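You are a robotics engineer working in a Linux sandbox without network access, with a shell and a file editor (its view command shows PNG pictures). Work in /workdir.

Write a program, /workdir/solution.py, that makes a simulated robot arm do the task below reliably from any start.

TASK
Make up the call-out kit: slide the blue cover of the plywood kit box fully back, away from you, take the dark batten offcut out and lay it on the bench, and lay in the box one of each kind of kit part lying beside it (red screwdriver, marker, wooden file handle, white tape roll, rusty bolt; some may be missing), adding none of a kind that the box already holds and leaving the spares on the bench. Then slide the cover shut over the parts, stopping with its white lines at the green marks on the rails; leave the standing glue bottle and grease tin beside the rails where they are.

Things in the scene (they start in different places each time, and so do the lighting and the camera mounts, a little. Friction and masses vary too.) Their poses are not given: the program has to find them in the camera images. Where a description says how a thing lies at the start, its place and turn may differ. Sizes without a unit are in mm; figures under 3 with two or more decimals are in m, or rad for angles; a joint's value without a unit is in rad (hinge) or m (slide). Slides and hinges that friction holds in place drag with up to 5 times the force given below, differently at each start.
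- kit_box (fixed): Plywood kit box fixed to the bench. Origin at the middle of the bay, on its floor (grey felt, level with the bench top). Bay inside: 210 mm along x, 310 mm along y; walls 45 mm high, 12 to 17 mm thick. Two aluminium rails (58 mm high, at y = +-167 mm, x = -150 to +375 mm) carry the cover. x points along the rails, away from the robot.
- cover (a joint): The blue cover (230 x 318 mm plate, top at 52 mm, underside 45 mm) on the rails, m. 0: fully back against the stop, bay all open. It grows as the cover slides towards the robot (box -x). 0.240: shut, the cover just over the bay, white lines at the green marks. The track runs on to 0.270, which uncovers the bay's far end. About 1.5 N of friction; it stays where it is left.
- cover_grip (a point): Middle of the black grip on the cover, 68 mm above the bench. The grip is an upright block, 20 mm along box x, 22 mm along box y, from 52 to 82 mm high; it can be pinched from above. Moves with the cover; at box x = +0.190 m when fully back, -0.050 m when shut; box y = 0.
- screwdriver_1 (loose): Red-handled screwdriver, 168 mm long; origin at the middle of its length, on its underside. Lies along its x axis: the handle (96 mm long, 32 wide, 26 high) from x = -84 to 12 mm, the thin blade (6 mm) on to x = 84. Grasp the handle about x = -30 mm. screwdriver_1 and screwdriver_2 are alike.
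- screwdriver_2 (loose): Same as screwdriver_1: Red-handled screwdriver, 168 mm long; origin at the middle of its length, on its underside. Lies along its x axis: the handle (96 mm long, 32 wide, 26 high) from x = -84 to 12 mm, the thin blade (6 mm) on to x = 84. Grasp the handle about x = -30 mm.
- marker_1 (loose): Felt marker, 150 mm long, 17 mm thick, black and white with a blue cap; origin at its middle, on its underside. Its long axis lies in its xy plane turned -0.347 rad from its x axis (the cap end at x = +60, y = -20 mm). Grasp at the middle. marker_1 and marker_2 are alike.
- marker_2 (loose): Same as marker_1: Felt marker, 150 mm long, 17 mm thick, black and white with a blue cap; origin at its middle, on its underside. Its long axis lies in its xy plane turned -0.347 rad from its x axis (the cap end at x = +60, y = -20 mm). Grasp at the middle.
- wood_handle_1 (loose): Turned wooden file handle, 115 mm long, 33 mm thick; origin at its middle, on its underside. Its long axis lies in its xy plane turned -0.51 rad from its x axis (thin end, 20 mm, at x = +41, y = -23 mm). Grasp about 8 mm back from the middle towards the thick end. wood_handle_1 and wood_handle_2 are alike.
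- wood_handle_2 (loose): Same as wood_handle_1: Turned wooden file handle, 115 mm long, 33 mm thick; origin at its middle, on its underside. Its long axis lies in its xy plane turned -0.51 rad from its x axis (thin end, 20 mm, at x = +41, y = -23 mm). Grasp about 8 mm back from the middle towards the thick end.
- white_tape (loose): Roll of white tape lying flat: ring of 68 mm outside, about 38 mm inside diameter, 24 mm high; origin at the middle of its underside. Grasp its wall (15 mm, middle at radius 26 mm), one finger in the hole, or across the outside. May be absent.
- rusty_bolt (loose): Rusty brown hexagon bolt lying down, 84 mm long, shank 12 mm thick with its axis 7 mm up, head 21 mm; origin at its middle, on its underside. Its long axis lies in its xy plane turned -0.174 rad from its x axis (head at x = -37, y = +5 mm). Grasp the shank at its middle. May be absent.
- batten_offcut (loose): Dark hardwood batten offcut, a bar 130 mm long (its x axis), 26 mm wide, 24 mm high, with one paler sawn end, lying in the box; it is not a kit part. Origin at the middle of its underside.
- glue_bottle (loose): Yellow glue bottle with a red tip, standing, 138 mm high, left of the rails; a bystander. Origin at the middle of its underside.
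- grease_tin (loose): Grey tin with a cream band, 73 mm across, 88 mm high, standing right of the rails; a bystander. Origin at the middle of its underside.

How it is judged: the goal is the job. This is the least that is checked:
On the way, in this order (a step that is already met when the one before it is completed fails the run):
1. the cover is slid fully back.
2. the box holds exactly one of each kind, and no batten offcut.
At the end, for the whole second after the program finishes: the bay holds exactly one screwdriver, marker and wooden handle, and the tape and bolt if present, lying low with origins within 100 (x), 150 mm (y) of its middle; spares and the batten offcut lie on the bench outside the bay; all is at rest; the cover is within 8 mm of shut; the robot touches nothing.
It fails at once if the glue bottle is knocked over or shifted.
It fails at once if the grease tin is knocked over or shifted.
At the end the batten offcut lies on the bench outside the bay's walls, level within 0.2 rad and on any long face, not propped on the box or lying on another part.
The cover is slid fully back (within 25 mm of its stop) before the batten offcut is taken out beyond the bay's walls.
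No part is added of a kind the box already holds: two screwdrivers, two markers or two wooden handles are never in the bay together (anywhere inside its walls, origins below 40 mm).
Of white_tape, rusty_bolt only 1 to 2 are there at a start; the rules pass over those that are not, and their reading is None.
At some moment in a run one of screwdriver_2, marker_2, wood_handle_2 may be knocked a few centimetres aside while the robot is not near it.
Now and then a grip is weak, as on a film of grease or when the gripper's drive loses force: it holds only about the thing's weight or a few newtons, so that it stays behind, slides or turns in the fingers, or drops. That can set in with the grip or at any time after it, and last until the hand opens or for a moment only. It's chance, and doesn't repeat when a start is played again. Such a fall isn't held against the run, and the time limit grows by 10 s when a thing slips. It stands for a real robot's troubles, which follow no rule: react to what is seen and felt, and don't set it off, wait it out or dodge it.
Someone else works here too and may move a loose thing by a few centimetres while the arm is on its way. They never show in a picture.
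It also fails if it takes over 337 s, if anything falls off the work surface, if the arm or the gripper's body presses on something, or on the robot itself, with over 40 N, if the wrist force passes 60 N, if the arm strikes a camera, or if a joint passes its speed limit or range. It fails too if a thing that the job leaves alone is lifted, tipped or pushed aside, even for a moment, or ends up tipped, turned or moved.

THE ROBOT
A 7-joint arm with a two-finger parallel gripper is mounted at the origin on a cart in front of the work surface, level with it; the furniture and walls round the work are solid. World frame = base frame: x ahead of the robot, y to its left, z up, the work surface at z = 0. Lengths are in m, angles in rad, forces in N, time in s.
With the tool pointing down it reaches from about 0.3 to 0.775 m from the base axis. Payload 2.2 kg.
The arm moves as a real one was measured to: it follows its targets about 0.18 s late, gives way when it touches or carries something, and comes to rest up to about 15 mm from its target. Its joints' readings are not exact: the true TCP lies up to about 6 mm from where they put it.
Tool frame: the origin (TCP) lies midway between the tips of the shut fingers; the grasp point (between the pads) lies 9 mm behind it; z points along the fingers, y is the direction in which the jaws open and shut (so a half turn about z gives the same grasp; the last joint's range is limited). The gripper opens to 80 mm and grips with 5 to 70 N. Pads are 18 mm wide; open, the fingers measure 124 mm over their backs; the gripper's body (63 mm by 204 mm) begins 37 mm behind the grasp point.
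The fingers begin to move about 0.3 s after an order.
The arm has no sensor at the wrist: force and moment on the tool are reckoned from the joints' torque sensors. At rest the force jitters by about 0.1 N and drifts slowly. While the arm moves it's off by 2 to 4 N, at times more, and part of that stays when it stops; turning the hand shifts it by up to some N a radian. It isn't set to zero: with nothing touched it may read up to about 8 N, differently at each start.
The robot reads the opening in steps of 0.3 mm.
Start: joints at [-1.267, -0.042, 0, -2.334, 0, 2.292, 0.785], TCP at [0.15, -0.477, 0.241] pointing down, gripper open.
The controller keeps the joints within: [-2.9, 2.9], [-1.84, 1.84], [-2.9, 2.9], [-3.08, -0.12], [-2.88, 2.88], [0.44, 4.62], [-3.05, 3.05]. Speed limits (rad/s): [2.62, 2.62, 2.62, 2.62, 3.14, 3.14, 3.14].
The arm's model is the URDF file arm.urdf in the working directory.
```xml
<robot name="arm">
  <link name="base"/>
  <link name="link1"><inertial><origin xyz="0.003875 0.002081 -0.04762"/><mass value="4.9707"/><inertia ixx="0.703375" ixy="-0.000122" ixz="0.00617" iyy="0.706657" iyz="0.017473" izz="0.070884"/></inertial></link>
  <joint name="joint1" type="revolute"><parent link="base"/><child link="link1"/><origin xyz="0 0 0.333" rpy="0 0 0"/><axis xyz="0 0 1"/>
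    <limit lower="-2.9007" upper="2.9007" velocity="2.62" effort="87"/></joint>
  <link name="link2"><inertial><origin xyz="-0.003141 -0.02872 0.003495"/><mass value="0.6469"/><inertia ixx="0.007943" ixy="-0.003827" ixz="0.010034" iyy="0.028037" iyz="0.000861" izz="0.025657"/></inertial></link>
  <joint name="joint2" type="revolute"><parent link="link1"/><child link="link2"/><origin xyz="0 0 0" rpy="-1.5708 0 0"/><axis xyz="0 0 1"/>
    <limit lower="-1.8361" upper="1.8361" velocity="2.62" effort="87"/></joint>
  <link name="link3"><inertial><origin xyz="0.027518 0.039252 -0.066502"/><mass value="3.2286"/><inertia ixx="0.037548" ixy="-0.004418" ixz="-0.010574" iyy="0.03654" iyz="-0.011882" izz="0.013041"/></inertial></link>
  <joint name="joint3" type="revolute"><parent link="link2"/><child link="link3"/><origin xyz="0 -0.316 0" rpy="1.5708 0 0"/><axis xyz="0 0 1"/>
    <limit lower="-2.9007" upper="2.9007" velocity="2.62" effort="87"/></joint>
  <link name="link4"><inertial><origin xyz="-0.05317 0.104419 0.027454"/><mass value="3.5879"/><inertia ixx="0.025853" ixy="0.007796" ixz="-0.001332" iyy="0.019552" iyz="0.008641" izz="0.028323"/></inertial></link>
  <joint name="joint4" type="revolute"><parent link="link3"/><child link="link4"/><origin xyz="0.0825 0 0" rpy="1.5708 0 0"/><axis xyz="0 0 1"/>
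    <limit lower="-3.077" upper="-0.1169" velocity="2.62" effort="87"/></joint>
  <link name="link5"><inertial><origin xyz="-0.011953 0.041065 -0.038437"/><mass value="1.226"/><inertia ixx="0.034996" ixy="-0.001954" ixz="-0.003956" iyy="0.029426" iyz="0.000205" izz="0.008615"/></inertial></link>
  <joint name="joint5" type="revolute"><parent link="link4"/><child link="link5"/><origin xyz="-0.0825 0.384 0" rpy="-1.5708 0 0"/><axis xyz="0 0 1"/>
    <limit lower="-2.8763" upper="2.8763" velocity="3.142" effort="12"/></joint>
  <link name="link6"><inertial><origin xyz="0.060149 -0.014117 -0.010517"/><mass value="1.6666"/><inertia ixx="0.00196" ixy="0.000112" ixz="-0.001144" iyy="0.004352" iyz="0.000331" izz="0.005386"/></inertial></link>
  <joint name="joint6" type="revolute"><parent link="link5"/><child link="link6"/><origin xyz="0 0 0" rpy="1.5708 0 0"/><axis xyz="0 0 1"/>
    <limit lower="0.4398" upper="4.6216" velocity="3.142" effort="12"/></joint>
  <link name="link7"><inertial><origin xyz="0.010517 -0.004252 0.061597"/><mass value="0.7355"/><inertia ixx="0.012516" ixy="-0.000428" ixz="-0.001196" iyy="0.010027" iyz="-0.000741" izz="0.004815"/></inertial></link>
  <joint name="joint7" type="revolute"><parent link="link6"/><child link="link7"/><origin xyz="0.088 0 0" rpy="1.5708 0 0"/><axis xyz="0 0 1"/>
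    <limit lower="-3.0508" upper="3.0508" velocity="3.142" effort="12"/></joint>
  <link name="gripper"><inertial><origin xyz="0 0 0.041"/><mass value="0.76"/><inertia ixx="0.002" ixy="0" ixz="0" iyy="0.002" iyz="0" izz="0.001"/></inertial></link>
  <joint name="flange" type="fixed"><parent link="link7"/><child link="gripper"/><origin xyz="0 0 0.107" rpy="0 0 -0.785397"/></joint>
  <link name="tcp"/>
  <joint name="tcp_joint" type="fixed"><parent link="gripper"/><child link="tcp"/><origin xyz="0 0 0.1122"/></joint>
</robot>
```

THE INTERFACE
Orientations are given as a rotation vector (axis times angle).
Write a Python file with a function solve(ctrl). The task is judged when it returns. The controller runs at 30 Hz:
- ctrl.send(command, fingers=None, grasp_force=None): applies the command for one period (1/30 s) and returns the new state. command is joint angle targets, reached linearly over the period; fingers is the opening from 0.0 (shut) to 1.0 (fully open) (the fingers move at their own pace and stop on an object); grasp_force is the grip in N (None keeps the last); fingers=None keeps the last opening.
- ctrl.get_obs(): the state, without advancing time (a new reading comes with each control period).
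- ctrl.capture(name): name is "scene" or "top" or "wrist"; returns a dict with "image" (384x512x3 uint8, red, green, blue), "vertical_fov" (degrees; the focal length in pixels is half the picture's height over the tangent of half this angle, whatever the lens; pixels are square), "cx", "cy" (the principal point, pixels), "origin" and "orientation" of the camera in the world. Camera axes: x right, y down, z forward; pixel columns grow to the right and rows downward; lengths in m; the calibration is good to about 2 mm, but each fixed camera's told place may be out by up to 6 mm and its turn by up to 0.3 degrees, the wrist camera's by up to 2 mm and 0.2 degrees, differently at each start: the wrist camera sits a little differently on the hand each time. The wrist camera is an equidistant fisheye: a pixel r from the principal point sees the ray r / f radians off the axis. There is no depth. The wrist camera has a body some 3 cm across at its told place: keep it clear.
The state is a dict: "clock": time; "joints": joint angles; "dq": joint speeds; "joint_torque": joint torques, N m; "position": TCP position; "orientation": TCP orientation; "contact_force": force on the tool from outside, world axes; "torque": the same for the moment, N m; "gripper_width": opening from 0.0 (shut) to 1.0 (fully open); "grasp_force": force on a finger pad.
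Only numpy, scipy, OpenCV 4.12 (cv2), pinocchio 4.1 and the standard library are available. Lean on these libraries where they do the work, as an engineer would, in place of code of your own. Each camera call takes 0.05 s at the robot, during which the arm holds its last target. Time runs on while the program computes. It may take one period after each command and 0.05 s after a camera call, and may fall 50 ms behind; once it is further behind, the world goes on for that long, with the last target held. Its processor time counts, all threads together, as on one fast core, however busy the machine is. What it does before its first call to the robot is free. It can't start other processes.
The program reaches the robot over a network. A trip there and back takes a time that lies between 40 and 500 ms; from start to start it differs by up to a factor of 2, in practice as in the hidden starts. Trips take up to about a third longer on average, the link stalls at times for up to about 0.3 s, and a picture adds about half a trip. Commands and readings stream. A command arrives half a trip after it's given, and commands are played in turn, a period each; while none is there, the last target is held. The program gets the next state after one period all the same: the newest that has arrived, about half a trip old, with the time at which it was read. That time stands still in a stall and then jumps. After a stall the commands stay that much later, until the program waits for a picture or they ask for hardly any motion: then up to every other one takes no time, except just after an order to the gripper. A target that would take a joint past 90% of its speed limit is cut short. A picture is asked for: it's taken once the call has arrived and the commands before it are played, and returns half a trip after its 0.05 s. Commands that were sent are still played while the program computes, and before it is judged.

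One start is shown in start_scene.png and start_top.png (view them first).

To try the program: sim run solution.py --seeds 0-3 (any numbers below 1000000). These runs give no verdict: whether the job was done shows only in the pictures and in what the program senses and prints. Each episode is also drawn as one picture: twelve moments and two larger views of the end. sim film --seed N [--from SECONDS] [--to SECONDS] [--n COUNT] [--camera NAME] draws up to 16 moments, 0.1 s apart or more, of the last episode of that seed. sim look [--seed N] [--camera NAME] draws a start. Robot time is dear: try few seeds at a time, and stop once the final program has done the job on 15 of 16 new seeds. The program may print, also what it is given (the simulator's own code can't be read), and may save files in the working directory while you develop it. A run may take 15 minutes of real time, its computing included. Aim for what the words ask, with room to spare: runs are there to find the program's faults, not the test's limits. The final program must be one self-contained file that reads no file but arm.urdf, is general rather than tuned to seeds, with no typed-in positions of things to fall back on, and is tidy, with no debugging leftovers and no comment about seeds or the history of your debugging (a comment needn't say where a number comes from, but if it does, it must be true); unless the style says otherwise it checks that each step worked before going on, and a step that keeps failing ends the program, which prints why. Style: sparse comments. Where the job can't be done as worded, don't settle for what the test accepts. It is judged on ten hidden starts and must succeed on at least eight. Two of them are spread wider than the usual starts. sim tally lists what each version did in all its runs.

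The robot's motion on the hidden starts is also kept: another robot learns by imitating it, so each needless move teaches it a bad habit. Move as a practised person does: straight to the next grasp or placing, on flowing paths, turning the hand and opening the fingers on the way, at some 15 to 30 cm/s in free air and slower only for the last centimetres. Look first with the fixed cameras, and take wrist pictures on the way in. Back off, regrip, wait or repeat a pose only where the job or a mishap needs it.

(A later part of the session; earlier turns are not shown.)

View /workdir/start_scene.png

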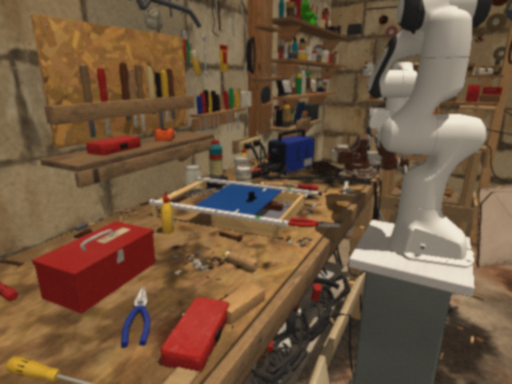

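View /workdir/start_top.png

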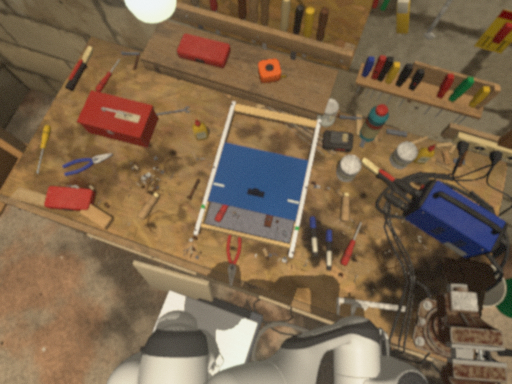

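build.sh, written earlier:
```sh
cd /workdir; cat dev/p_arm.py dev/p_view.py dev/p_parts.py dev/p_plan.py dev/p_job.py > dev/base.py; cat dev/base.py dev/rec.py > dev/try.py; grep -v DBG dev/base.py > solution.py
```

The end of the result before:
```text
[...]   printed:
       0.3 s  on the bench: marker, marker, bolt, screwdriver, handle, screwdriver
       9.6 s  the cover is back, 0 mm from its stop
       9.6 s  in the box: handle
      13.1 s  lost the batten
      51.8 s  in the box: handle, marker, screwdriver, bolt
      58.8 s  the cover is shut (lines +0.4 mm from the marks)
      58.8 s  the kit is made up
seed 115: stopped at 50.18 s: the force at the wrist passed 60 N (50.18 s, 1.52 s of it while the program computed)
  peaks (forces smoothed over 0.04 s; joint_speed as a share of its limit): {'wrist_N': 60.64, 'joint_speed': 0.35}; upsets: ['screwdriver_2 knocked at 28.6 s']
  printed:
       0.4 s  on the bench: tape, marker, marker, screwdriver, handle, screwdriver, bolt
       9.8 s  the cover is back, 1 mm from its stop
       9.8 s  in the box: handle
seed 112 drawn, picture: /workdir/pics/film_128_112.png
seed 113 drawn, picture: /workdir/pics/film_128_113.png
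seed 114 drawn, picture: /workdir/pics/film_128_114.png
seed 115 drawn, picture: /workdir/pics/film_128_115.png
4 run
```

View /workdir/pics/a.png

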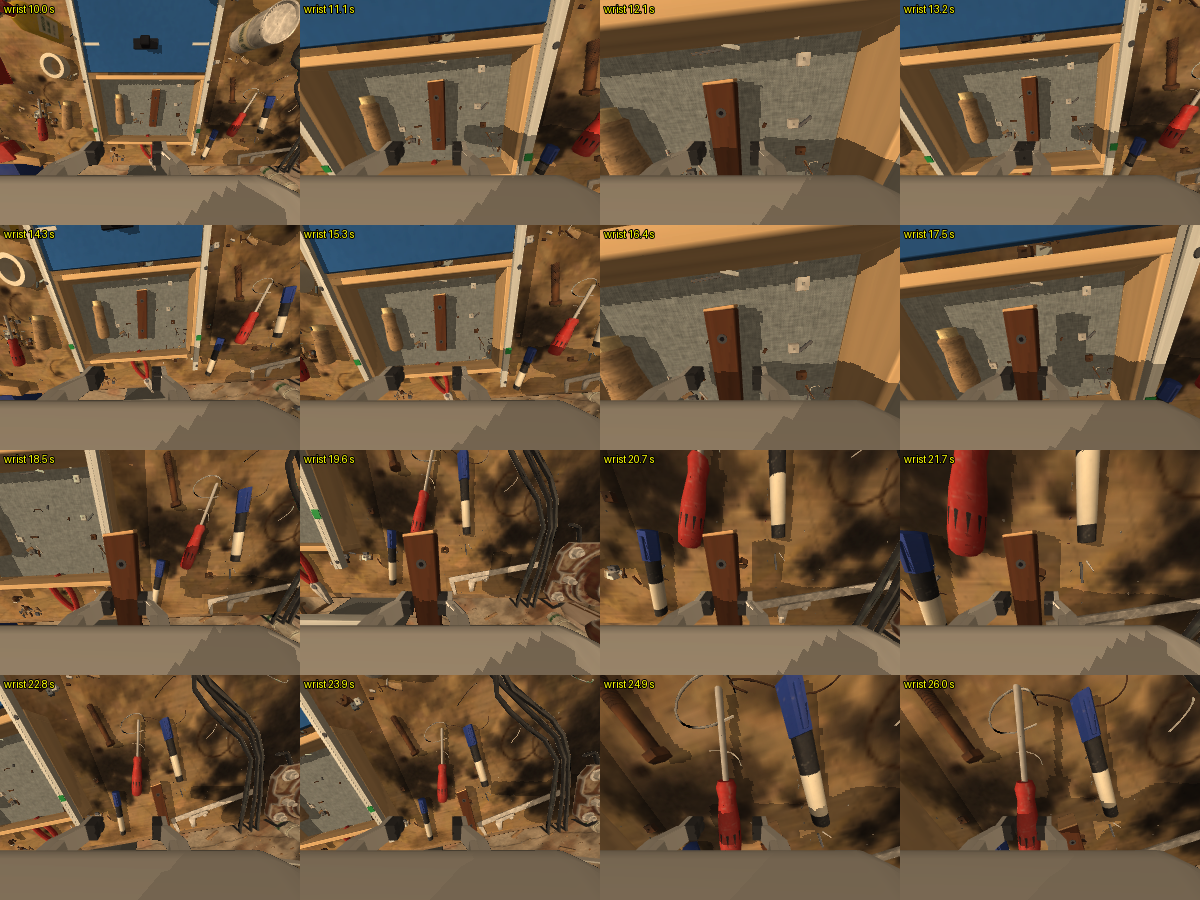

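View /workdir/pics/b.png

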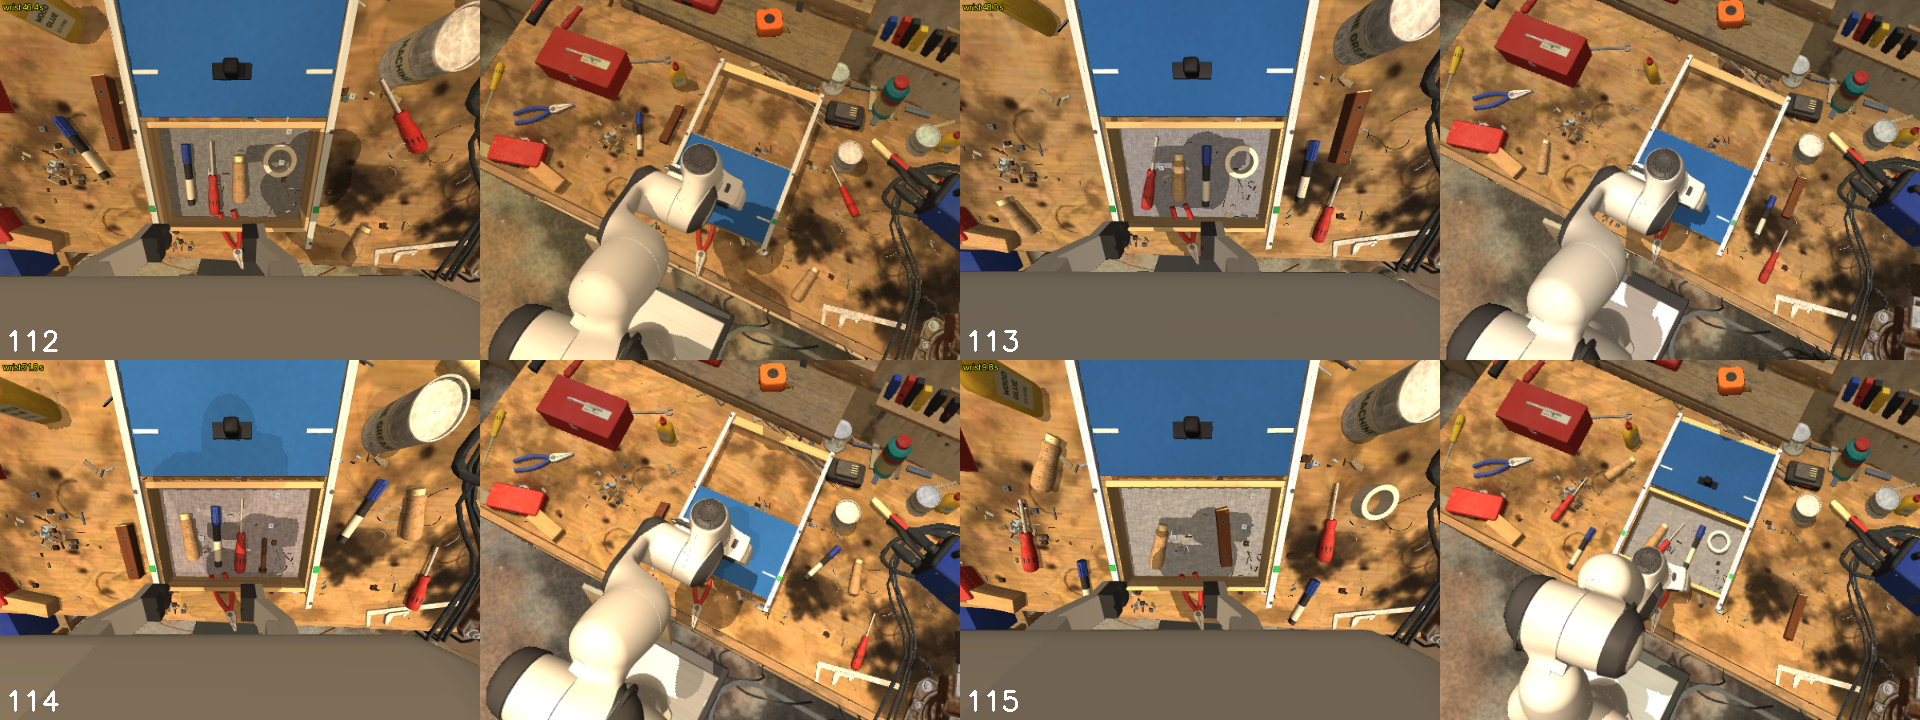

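```bash
cd /workdir && sim film --seed 115 --from 45 --to 50.2 --n 16 --camera wrist | tee /tmp/f; cp $(awk '{print $NF}' /tmp/f) pics/a.png; sim look --seed 115 --camera top | tee /tmp/f; cp $(awk '{print $NF}' /tmp/f) pics/b.png; cat dev/rec.py; sim run dev/try.py --seeds 115
```

View /workdir/pics/a.png

View /workdir/pics/b.png

```text
picture: /workdir/pics/part_18_115.png
picture: /workdir/pics/look_2.png

import pickle as _p, time as _t, traceback as _tb
_solve=solve
class _Rec:
    def __init__(s,c): s.c=c; s.log=[]; s.pics=[]; s.arm=None
    def get_obs(s): return s.c.get_obs()
    def send(s,q,fingers=None,grasp_force=None):
        o=s.c.send(q,fingers=fingers,grasp_force=grasp_force); s.log.append((q,_A[0].q.copy(),fingers,o)); return o
    def capture(s,n):
        r=s.c.capture(n); s.pics.append((n,r,s.c.get_obs(),len(s.log))); return r
_A=[]
_ai=Arm.__init__
def _init(self,c): _A[:]=[self]; _ai(self,c)
Arm.__init__=_init
def solve(ctrl):
    r=_Rec(ctrl)
    try: _solve(r)
    except Exception: print(_tb.format_exc())
    finally:
        o=r.pics[0][1]['origin']; tag='%04d'%(int(abs(o[0]*1e6+o[1]*1e7))%10000); print('tag',tag)
        _p.dump((r.log,r.pics),open('data/%s_%s.pkl'%(globals().get('_PRE','run'),tag),'wb'))
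seed 115: stopped at 50.45 s: the force at the wrist passed 60 N (50.45 s, 1.73 s of it while the program computed)
  peaks (forces smoothed over 0.04 s; joint_speed as a share of its limit): {'wrist_N': 60.8, 'joint_speed': 0.37}; upsets: ['screwdriver_2 knocked at 28.6 s']
  printed:
       0.4 s  on the bench: tape, marker, marker, screwdriver, handle, screwdriver, bolt
       7.7 s  DBG aim [-0.0002  0.0032  0.    ] level 0.0012 drag 7.6 0.0898 of 0.1188
       9.8 s  the cover is back, 1 mm from its stop
       9.8 s  in the box: handle
       9.8 s  DBG pick batten 0.98 cost 0.9 [ 0.506 -0.06   0.013  0.175 -0.08 ] 0.000
      15.3 s  DBG place batten [-0.08 -0.38] [0.014 0.06  0.   ] w 0.0259 ha0.96
      19.2 s  DBG pick screwdriver 0.91 cost 0.1 [ 0.523 -0.286  0.011  0.125  0.   ] -0.035
      24.0 s  DBG place screwdriver [-0.035  0.02 ] [0.012 0.06  0.   ] w 0.0235 ha0.96
      28.6 s  DBG pick marker 0.95 cost 0.4 [ 0.349 -0.287  0.006 -0.179  0.   ] 0.000
      33.5 s  DBG place marker [ 0.    -0.035] [0.007 0.06  0.   ] w 0.0160 ha0.94 sc0.00
      38.4 s  DBG pick tape 0.96 cost 0.0 [ 0.608 -0.351  0.014  0.06   0.   ] 0.000
      43.1 s  DBG place tape [ 0.05  -0.095] [ 0.015  0.76  -0.08 ] w 0.0658 ha0.94 sc0.86 ma0.00
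      47.5 s  DBG pick bolt 0.54 cost 1.0 [0.357 0.022 0.006 0.344 0.   ] -0.006
    tag 0319
seed 115 drawn, picture: /workdir/pics/film_129_115.png
1 run
```

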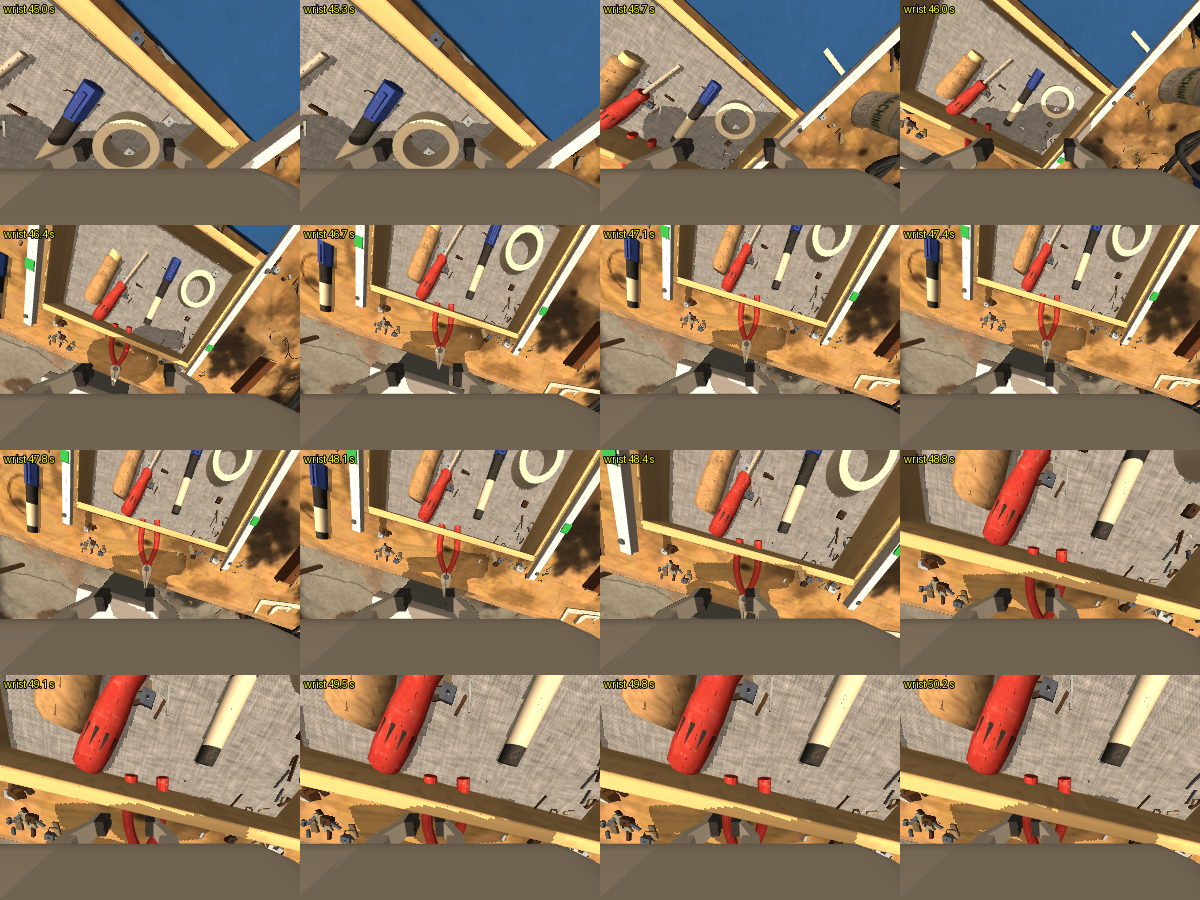

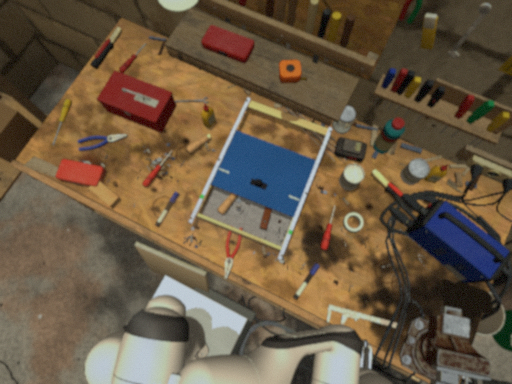

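```bash
cd /workdir && cat > dev/v18.py <<'E'
from show import *
ims=[]
fs=sorted(glob.glob('data/cap_*'))
for n in (0,6,21,25,41):
    v=View(pickle.load(open(fs[n],'rb'))['top']); b=Box.find(v); b.refine(v); P=Plan(v,b,np.array([.53,0]),(.29,.62))
    c,_,xy=v.plan(np.array([.53,0]),(.29,.62),.002,.012); im=np.uint8(c)[...,::-1].copy(); 
    for x in (.3,.36,.4,.62): im[int((x-.24)/.002),::4]=(0,255,0)
    for y in (-.45,.45): im[::4,int((y+.62)/.002)]=(0,255,0)
    w=P.maps['wood'].reshape(-1,P.stride)[P.pad:-P.pad,P.pad:-P.pad]
    ims.append(np.hstack([im[::-1,::-1],np.uint8(np.dstack([w]*3)*255)[::-1,::-1],np.uint8(np.dstack([P.bare]*3)*255)[::-1,::-1]]))
cv2.imwrite('pics/a.png',np.vstack(ims))
E
python3 dev/v18.py; sim film --seed 110 --from 22.6 --to 23.6 --n 2 --camera wrist | tee /tmp/f; cp $(awk '{print $NF}' /tmp/f) pics/b.png
```

View /workdir/pics/a.png

View /workdir/pics/b.png

```text
picture: /workdir/pics/part_19_110.png
```

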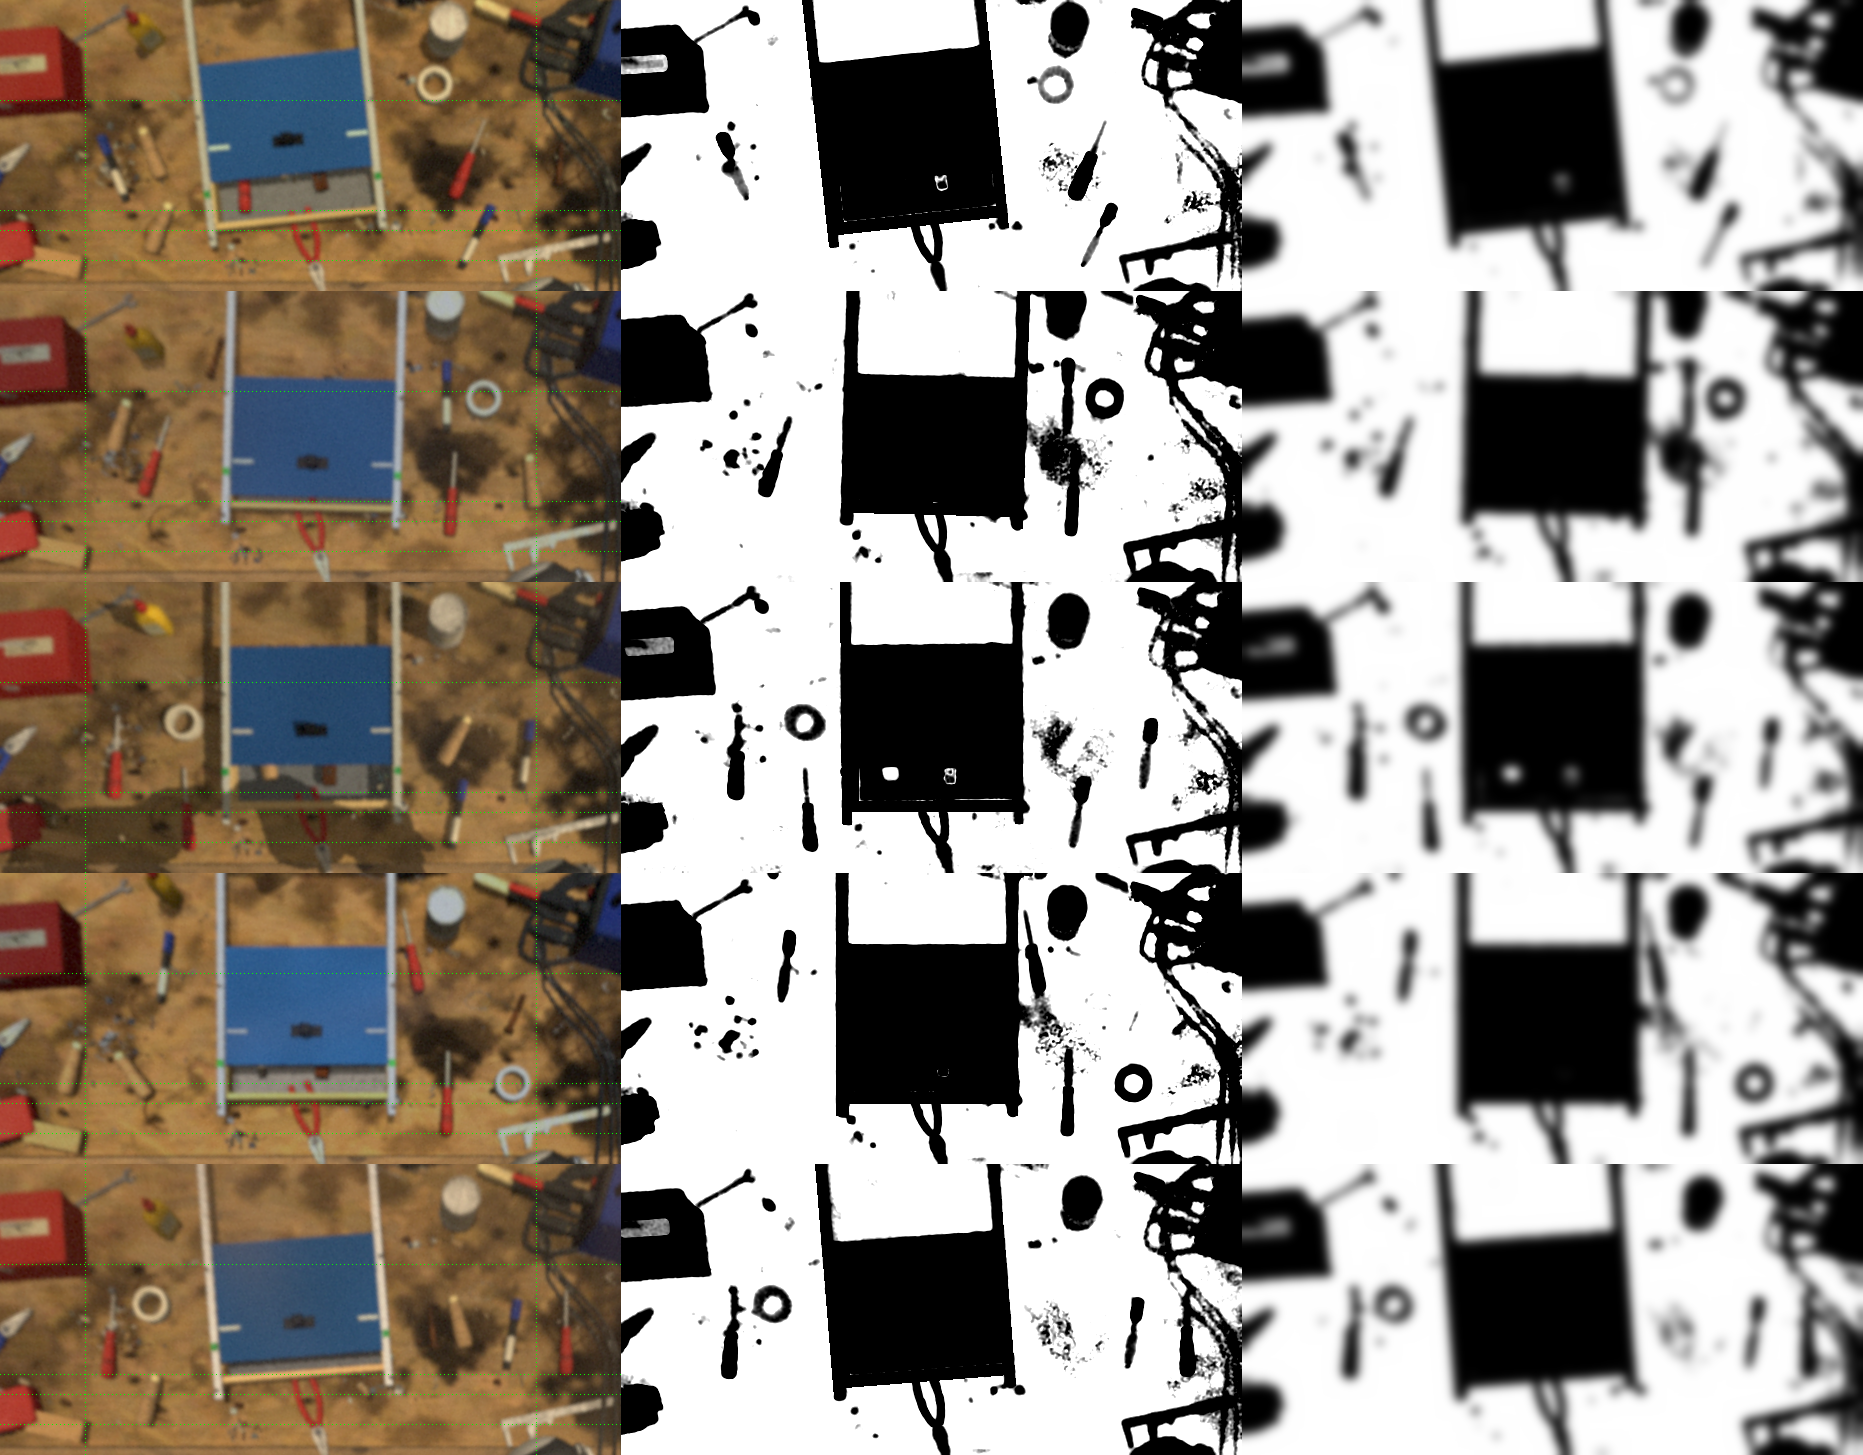

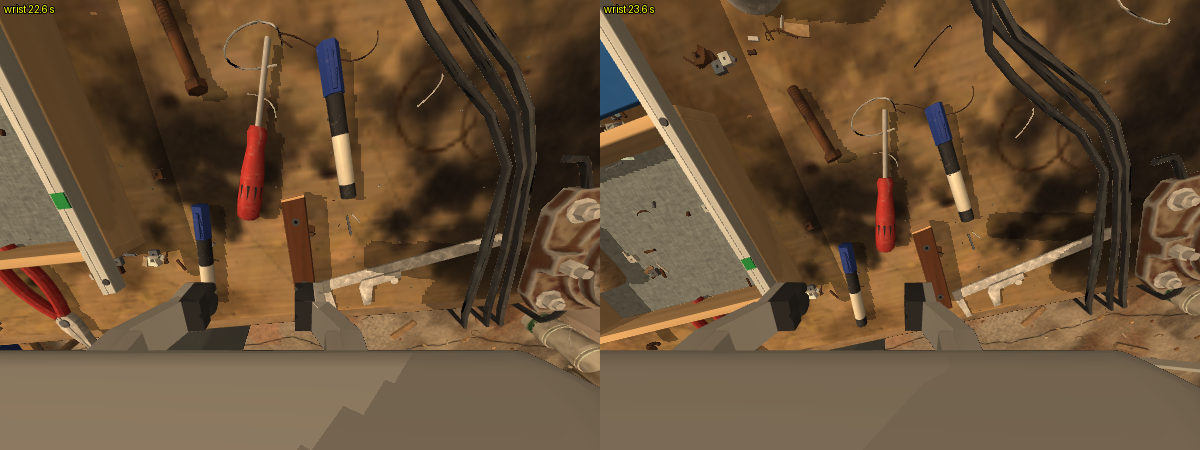

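```bash
cd /workdir && PYTHONPATH=dev python3 - <<'E'
from sub import sub
sub('dev/p_plan.py',
("BENCH_X, BENCH_Y = (0.36, 0.62), 0.45","BENCH_X, BENCH_Y = (0.38, 0.62), 0.43"),
("self.box.yaw)).mean(axis=1)","self.box.yaw)).min(axis=1)"),
("12 * way - 8 * bare","12 * way - 10 * bare"),
('''        self.fresh = []  # the parts seen well in the latest wrist picture
''','''        self.fresh = []  # the parts seen well in the latest wrist picture
        self.unseen = []  # those not seen in it at all
'''),
('''        self.fresh, unmatched = [], list(self.parts)''','''        self.fresh, self.unseen = [], list(self.parts)'''),
('''            if old in unmatched and new in found:
                unmatched.remove(old)''','''            if old in self.unseen and new in found:
                self.unseen.remove(old)'''),
("        for old in unmatched:","        for old in self.unseen:"))
sub('dev/p_arm.py',
('''        self.sliding = np.zeros(7)
''','''        self.unloaded = np.array(self.obs["contact_force"])  # as read at the latest picture, in free air
        self.sliding = np.zeros(7)
'''),
('''        self.obs = self.ctrl.get_obs()
        self.delay''','''        self.obs = self.ctrl.get_obs()
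        self.unloaded = np.array(self.obs["contact_force"])
        self.delay'''))
sub('dev/p_job.py',
('''scene.on_track(part) and part.score < 0.55''','''abs(box.local(part.xy)[1]) < RAIL_Y and part.score < 0.65'''),
('''        """Sees to it that the part has just been seen from close by; False if it is no longer there."""
        arm = self.arm
''','''        """Sees to it that the part has just been seen from close by; False if it is not there."""
        arm, scene = self.arm, self.scene
'''),
("and part in self.scene.fresh","and part in scene.fresh"),
("            _, opening, hold = self.scene.best_grasp(part)","            _, opening, hold = scene.best_grasp(part)"),
('''            if part not in self.scene.parts:
                return False
''','''            if part not in scene.parts:
                return False
            if part in scene.unseen and 0 < part.score < 0.7 and not scene.in_bay(part):
                scene.parts.remove(part)
                return False
'''),
('''        way_out, gripped = scene.way_out(hold.part_at(hold.pose)), False

        def lost():
            nonlocal gripped
            if arm.width > 0.7 * hold.width:
                last_held[:] = arm.obs["position"][:2]
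                if arm.obs["grasp_force"] > 1:
                    gripped = True
                    scene.present.add(hold.kind)
            return arm.width < 0.55 * hold.width
''','''        way_out, gripped = scene.way_out(hold.part_at(hold.pose)), False

        def lost():
            nonlocal gripped
            if arm.width > 0.7 * hold.width:
                last_held[:] = arm.obs["position"][:2]
                gripped |= arm.obs["grasp_force"] > 1
            if arm.obs["position"][2] < box.level + 0.05 and arm.unloaded[2] - arm.obs["contact_force"][2] > SNAG:
                arm.opening = min(hold.width + 0.028, FULL_OPEN)
            return arm.width < 0.55 * hold.width or arm.opening > 0
'''))
E
sed -n '/def carry/,/def to_bench/p' dev/p_job.py
cat > dev/v19.py <<'E'
from lib import *
out=[]
for f in sorted(glob.glob('data/run_*'),key=__import__('os').path.getmtime)[-22:]:
    log,pics=pickle.load(open(f,'rb')); m=0; ps={p[3]:p[2]['contact_force'][2] for p in pics}; u=0
    for i,l in enumerate(log):
        u=ps.get(i,u); o=l[3]
        if o['position'][2]<.053 and l[2]==0: m=max(m,u-o['contact_force'][2])
    out.append((f[9:13],round(m,1)))
print(out)
E
python3 dev/v19.py; python3 dev/tr.py 0319 48.5 51
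```

View /workdir/pics/a.png

```text
    def carry(self, hold, choose_place):
        """Lays the held part down where choose_place says; False if it was lost on the way."""
        arm, scene, box = self.arm, self.scene, self.box
        last_held = arm.pose[:2].copy()
        way_out, gripped = scene.way_out(hold.part_at(hold.pose)), False

        def lost():
            nonlocal gripped
            if arm.width > 0.7 * hold.width:
                last_held[:] = arm.obs["position"][:2]
                gripped |= arm.obs["grasp_force"] > 1
            if arm.obs["position"][2] < box.level + 0.05 and arm.unloaded[2] - arm.obs["contact_force"][2] > SNAG:
                arm.opening = min(hold.width + 0.028, FULL_OPEN)
            return arm.width < 0.55 * hold.width or arm.opening > 0

        for attempt in range(2):
            pose, _ = choose_place(hold)
            legs, way_out = self.rise(pose, way_out), (0, 0)
            x, y = box.local(arm.pose[:2])
            if x > 0.08 and abs(y) > RAIL_Y > abs(box.local(pose[:2])[1]):
                # Round the corner of the cover, so that nothing can drop on it.
                via = box.world([0.02, np.sign(y) * (RAIL_Y + 0.02)])
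                legs.append((np.r_[via, scene.safe_height(via, via, 0.14), (arm.pose[3] + pose[3]) / 2, 0], FAST))
            legs.append((np.r_[pose[:2], scene.safe_height(pose, pose, 0.145), pose[3], 0], FAST))
            if not arm.move(legs, lost):
                break
            view = arm.look()
            if lost():
                break
            self.take_in(view, hold)
            pose, opening = choose_place(hold)
            self.say(f"DBG place {hold.kind.name} {self.box.local(pose[:2]).round(3)} {pose[2:].round(3)} w {arm.width:.4f} " + " ".join(f"{p.kind.name[:2]}{p.score:.2f}" for p in scene.parts if scene.in_bay(p)))
            bumped = arm.bump_watch(BUMP)
            if self.descend(pose, opening, lambda: lost() or bumped()):
                self.wait_for_fingers(opening - hold.width)
                scene.parts.append(hold.part_at(pose))
                return True
            if lost():
                break
            self.say(f"the {hold.kind.name} met something on the way down")
            arm.opening = opening if attempt else 0
            arm.hold(0.6 * attempt)
        self.say(f"{'lost' if gripped else 'missed'} the {hold.kind.name}")
        if not gripped:
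            scene.misses.append(hold.pose)
        above = last_held - 0.035 * heading(arm.pose[3])
        self.travel(np.r_[above, box.level + 0.2, arm.pose[3], 0], min(hold.width + 0.028, FULL_OPEN))
        self.take_in(arm.look())
        self.dropped = next((part for part in scene.fresh if part.kind is hold.kind), None)
        return False

    def to_bench(self, hold):
[('2000', np.float64(3.3)), ('5442', np.float64(3.9)), ('3797', np.float64(3.4)), ('2499', np.float64(4.3)), ('8634', np.float64(4.2)), ('9123', np.float64(3.0)), ('9177', np.float64(3.3)), ('5764', np.float64(3.6)), ('0790', np.float64(2.7)), ('1722', np.float64(3.6)), ('1550', np.float64(3.8)), ('8189', np.float64(4.1)), ('4243', np.float64(4.6)), ('5881', np.float64(2.4)), ('2695', np.float64(3.8)), ('8530', np.float64(3.9)), ('4321', np.float64(2.7)), ('5077', np.float64(4.0)), ('5334', np.float64(3.2)), ('9778', np.float64(4.5)), ('9548', np.float64(2.6)), ('0319', np.float64(29.6))]
```

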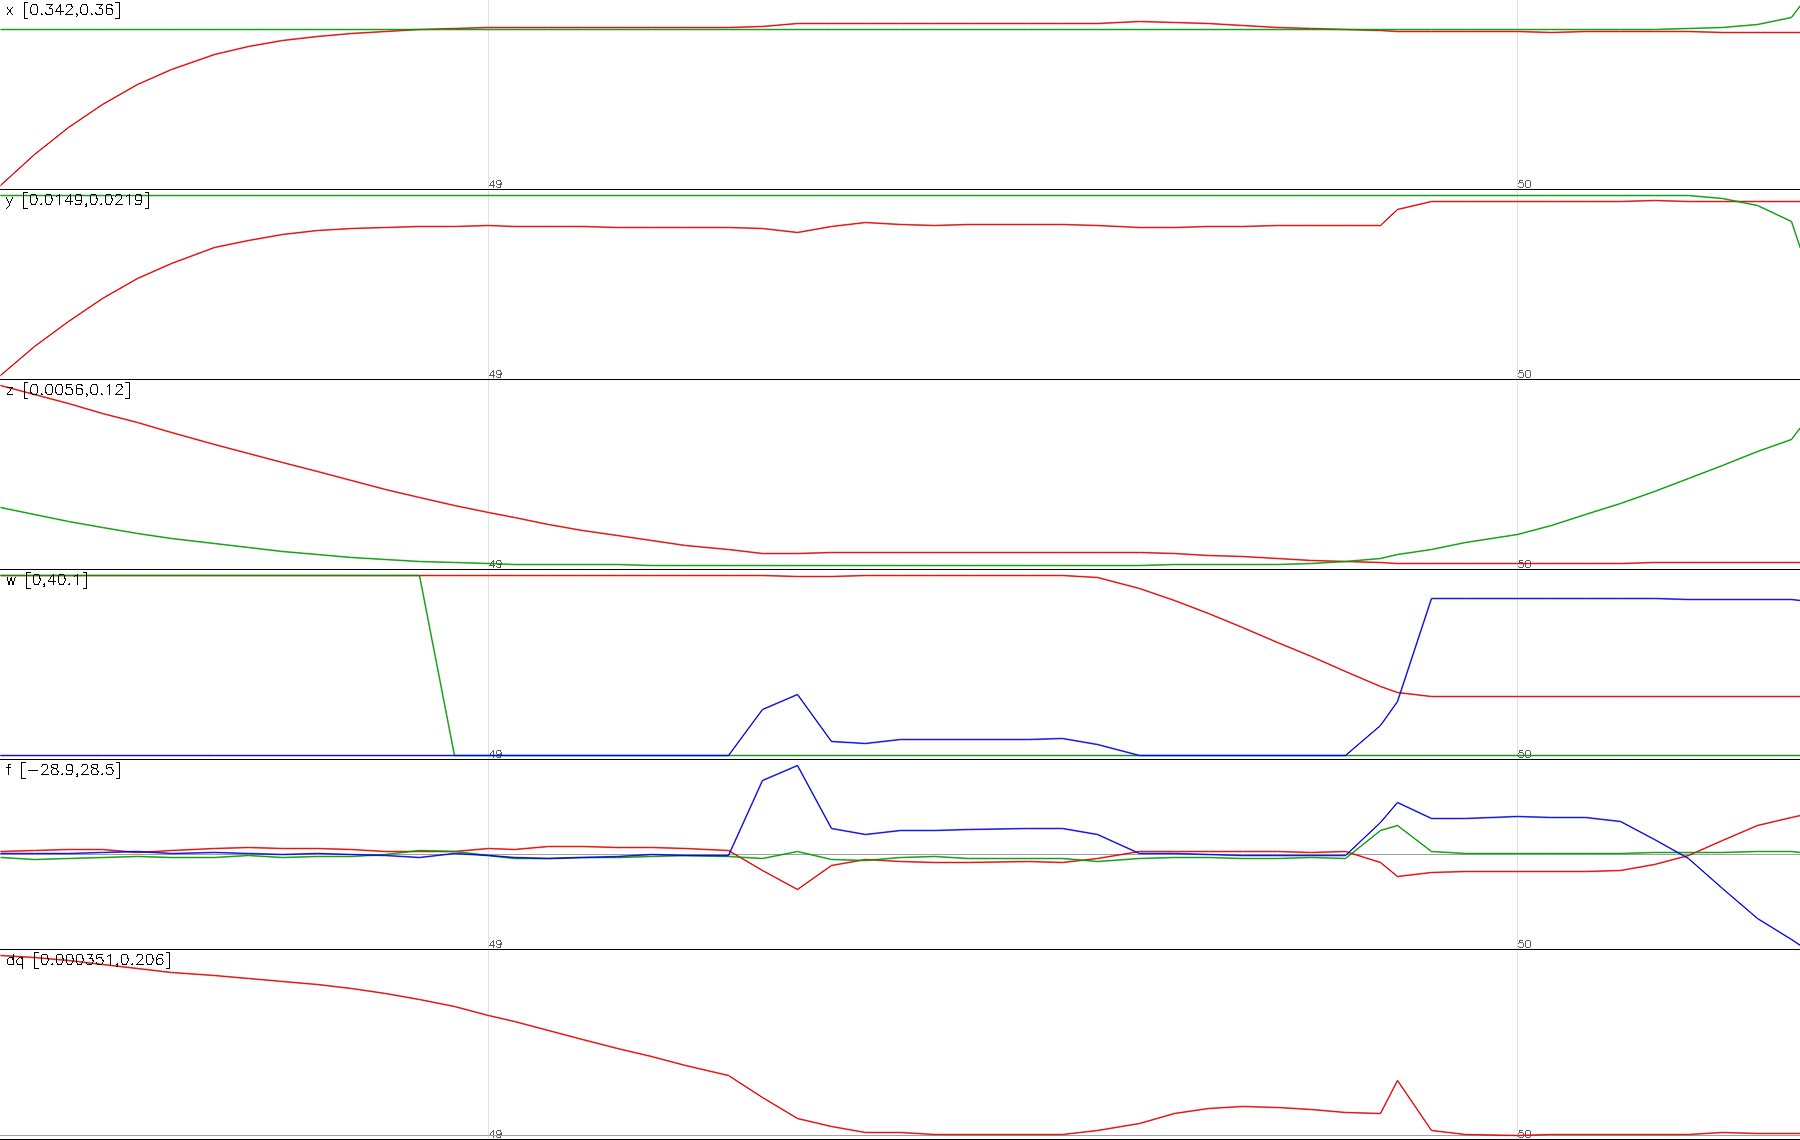

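```bash
cd /workdir && PYTHONPATH=dev python3 - <<'E'
from sub import sub
sub('dev/p_job.py',
("BUMP = 15.0\n","BUMP, SNAG = 15.0, 9.0\n"),
('''            if arm.obs["position"][2] < box.level + 0.05 and arm.unloaded[2] - arm.obs["contact_force"][2] > SNAG:
                arm.opening = min(hold.width + 0.028, FULL_OPEN)
            return arm.width < 0.55 * hold.width or arm.opening > 0
''','''            return arm.width < 0.55 * hold.width

        def snagged():
            if arm.obs["position"][2] < box.level + 0.05 and arm.unloaded[2] - arm.obs["contact_force"][2] > SNAG:
                arm.opening = wide
            return arm.opening > 0
'''),
('''        last_held = arm.pose[:2].copy()
''','''        last_held, wide = arm.pose[:2].copy(), min(hold.width + 0.028, FULL_OPEN)
'''),
('''            if not arm.move(legs, lost):
                break
''','''            if not arm.move(legs, lambda: lost() or snagged()):
                if snagged():
                    self.say(f"what was taken for the {hold.kind.name} is stuck fast")
                    arm.hold(0.5)
                    gripped = False
                break
'''),
('''                scene.parts.append(hold.part_at(pose))
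''','''                scene.parts.append(hold.part_at(pose))
                scene.present.add(hold.kind)
'''),
('''        if not gripped:
            scene.misses''','''        if gripped:
            scene.present.add(hold.kind)
        else:
            scene.misses'''),
("arm.pose[3], 0], min(hold.width + 0.028, FULL_OPEN))","arm.pose[3], 0], wide)"))
E
sh dev/build.sh; sed 's/RAIL_Y and part.score < 0.65/RAIL_Y and part.score < 0.1/; s/0 < part.score < 0.7 and/0 < part.score < 0.1 and/' dev/try.py > dev/tryf.py; sed 's/RAIL_Y and part.score < 0.65/RAIL_Y and part.score < 0.1/' dev/try.py > dev/tryg.py;  sim run dev/tryf.py --seeds 115 | grep -v "DBG place"; sim run dev/tryg.py --seeds 115 | grep -v "DBG"
cat > dev/v20.py <<'E'
from show import *
ims=[]
for n,f in enumerate(sorted(glob.glob('data/cap_*'))):
    v=View(pickle.load(open(f,'rb'))['top']); b=Box.find(v); b.refine(v); S=Scene(b,find_bystanders(v,b),find_bulky(v,b)); P=Plan(v,b,np.array([.53,0]),(.29,.62))
    S.parts=[p for p in distinct(p for k in KIT for p in P.find(k,k.enough[0])) if abs(b.local(p.xy)[1])>RAIL_Y]; b.cover=0
    h=Hold(BATTEN,np.r_[b.xy,.011,b.yaw,0],0,0,.011,.026)
    then=min(S.parts,key=lambda p:np.linalg.norm(p.xy-b.xy)).xy
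    pose,_=S.place_on_bench(h,P,b.xy,then); p=h.part_at(pose)
    c,_,xy=v.plan(np.array([.51,np.sign(p.xy[1])*.36]),(.23,.19),.0025,.012); im=np.uint8(c)[...,::-1].copy()
    cv2.fillConvexPoly(im,cv2.convexHull(np.int32((p.outline()-xy[0,0])/.0025)[:,::-1].copy()),(0,255,0)); ims.append(im[::-1,::-1])
ims+=[ims[0]*0]*(-len(ims)%12)
cv2.imwrite('pics/a.png',np.vstack([np.hstack(ims[i:i+12]) for i in range(0,len(ims),12)]))
E
python3 dev/v20.py
```

View /workdir/pics/a.png

```text
seed 115: stopped at 55.15 s: the force at the wrist passed 60 N (55.15 s, 1.7 s of it while the program computed)
  peaks (forces smoothed over 0.04 s; joint_speed as a share of its limit): {'wrist_N': 60.65, 'joint_speed': 0.35}; upsets: ['screwdriver_2 knocked at 28.6 s']
  printed:
       0.4 s  on the bench: tape, marker, marker, screwdriver, handle, screwdriver, bolt
       7.6 s  DBG aim [-0.0002  0.0032  0.    ] level 0.0012 drag 7.9 0.0872 of 0.1188
       9.7 s  the cover is back, 1 mm from its stop
       9.7 s  in the box: handle
       9.7 s  DBG pick batten 0.98 cost 0.9 [ 0.506 -0.06   0.013  0.184 -0.08 ] 0.000
      19.3 s  DBG pick screwdriver 0.92 cost 0.1 [ 0.524 -0.286  0.011  0.145  0.   ] -0.035
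      28.8 s  DBG pick marker 0.95 cost 0.4 [ 0.349 -0.287  0.006 -0.179  0.   ] 0.000
      31.9 s  lost the marker
      33.3 s  DBG pick marker 0.96 cost 0.4 [ 0.349 -0.287  0.006 -0.189  0.   ] 0.000
      43.1 s  DBG pick tape 0.96 cost 0.0 [ 0.607 -0.352  0.014  0.06   0.   ] 0.000
      52.1 s  DBG pick bolt 0.54 cost 1.0 [0.357 0.022 0.006 0.344 0.   ] -0.006
    tag 0319
seed 115 drawn, picture: /workdir/pics/film_130_115.png
1 run
seed 115: ran (58.43 s, 1.86 s of it while the program computed)
  peaks (forces smoothed over 0.04 s; joint_speed as a share of its limit): {'wrist_N': 8.89, 'joint_speed': 0.35}; upsets: ['screwdriver_2 knocked at 28.6 s']
  printed:
       0.4 s  on the bench: tape, marker, marker, screwdriver, handle, screwdriver, bolt
       9.8 s  the cover is back, 1 mm from its stop
       9.8 s  in the box: handle
      49.6 s  in the box: handle, screwdriver, marker, tape
      56.9 s  the cover is shut (lines +0.7 mm from the marks)
      56.9 s  the kit is made up
    tag 0319
seed 115 drawn, picture: /workdir/pics/film_131_115.png
1 run
```

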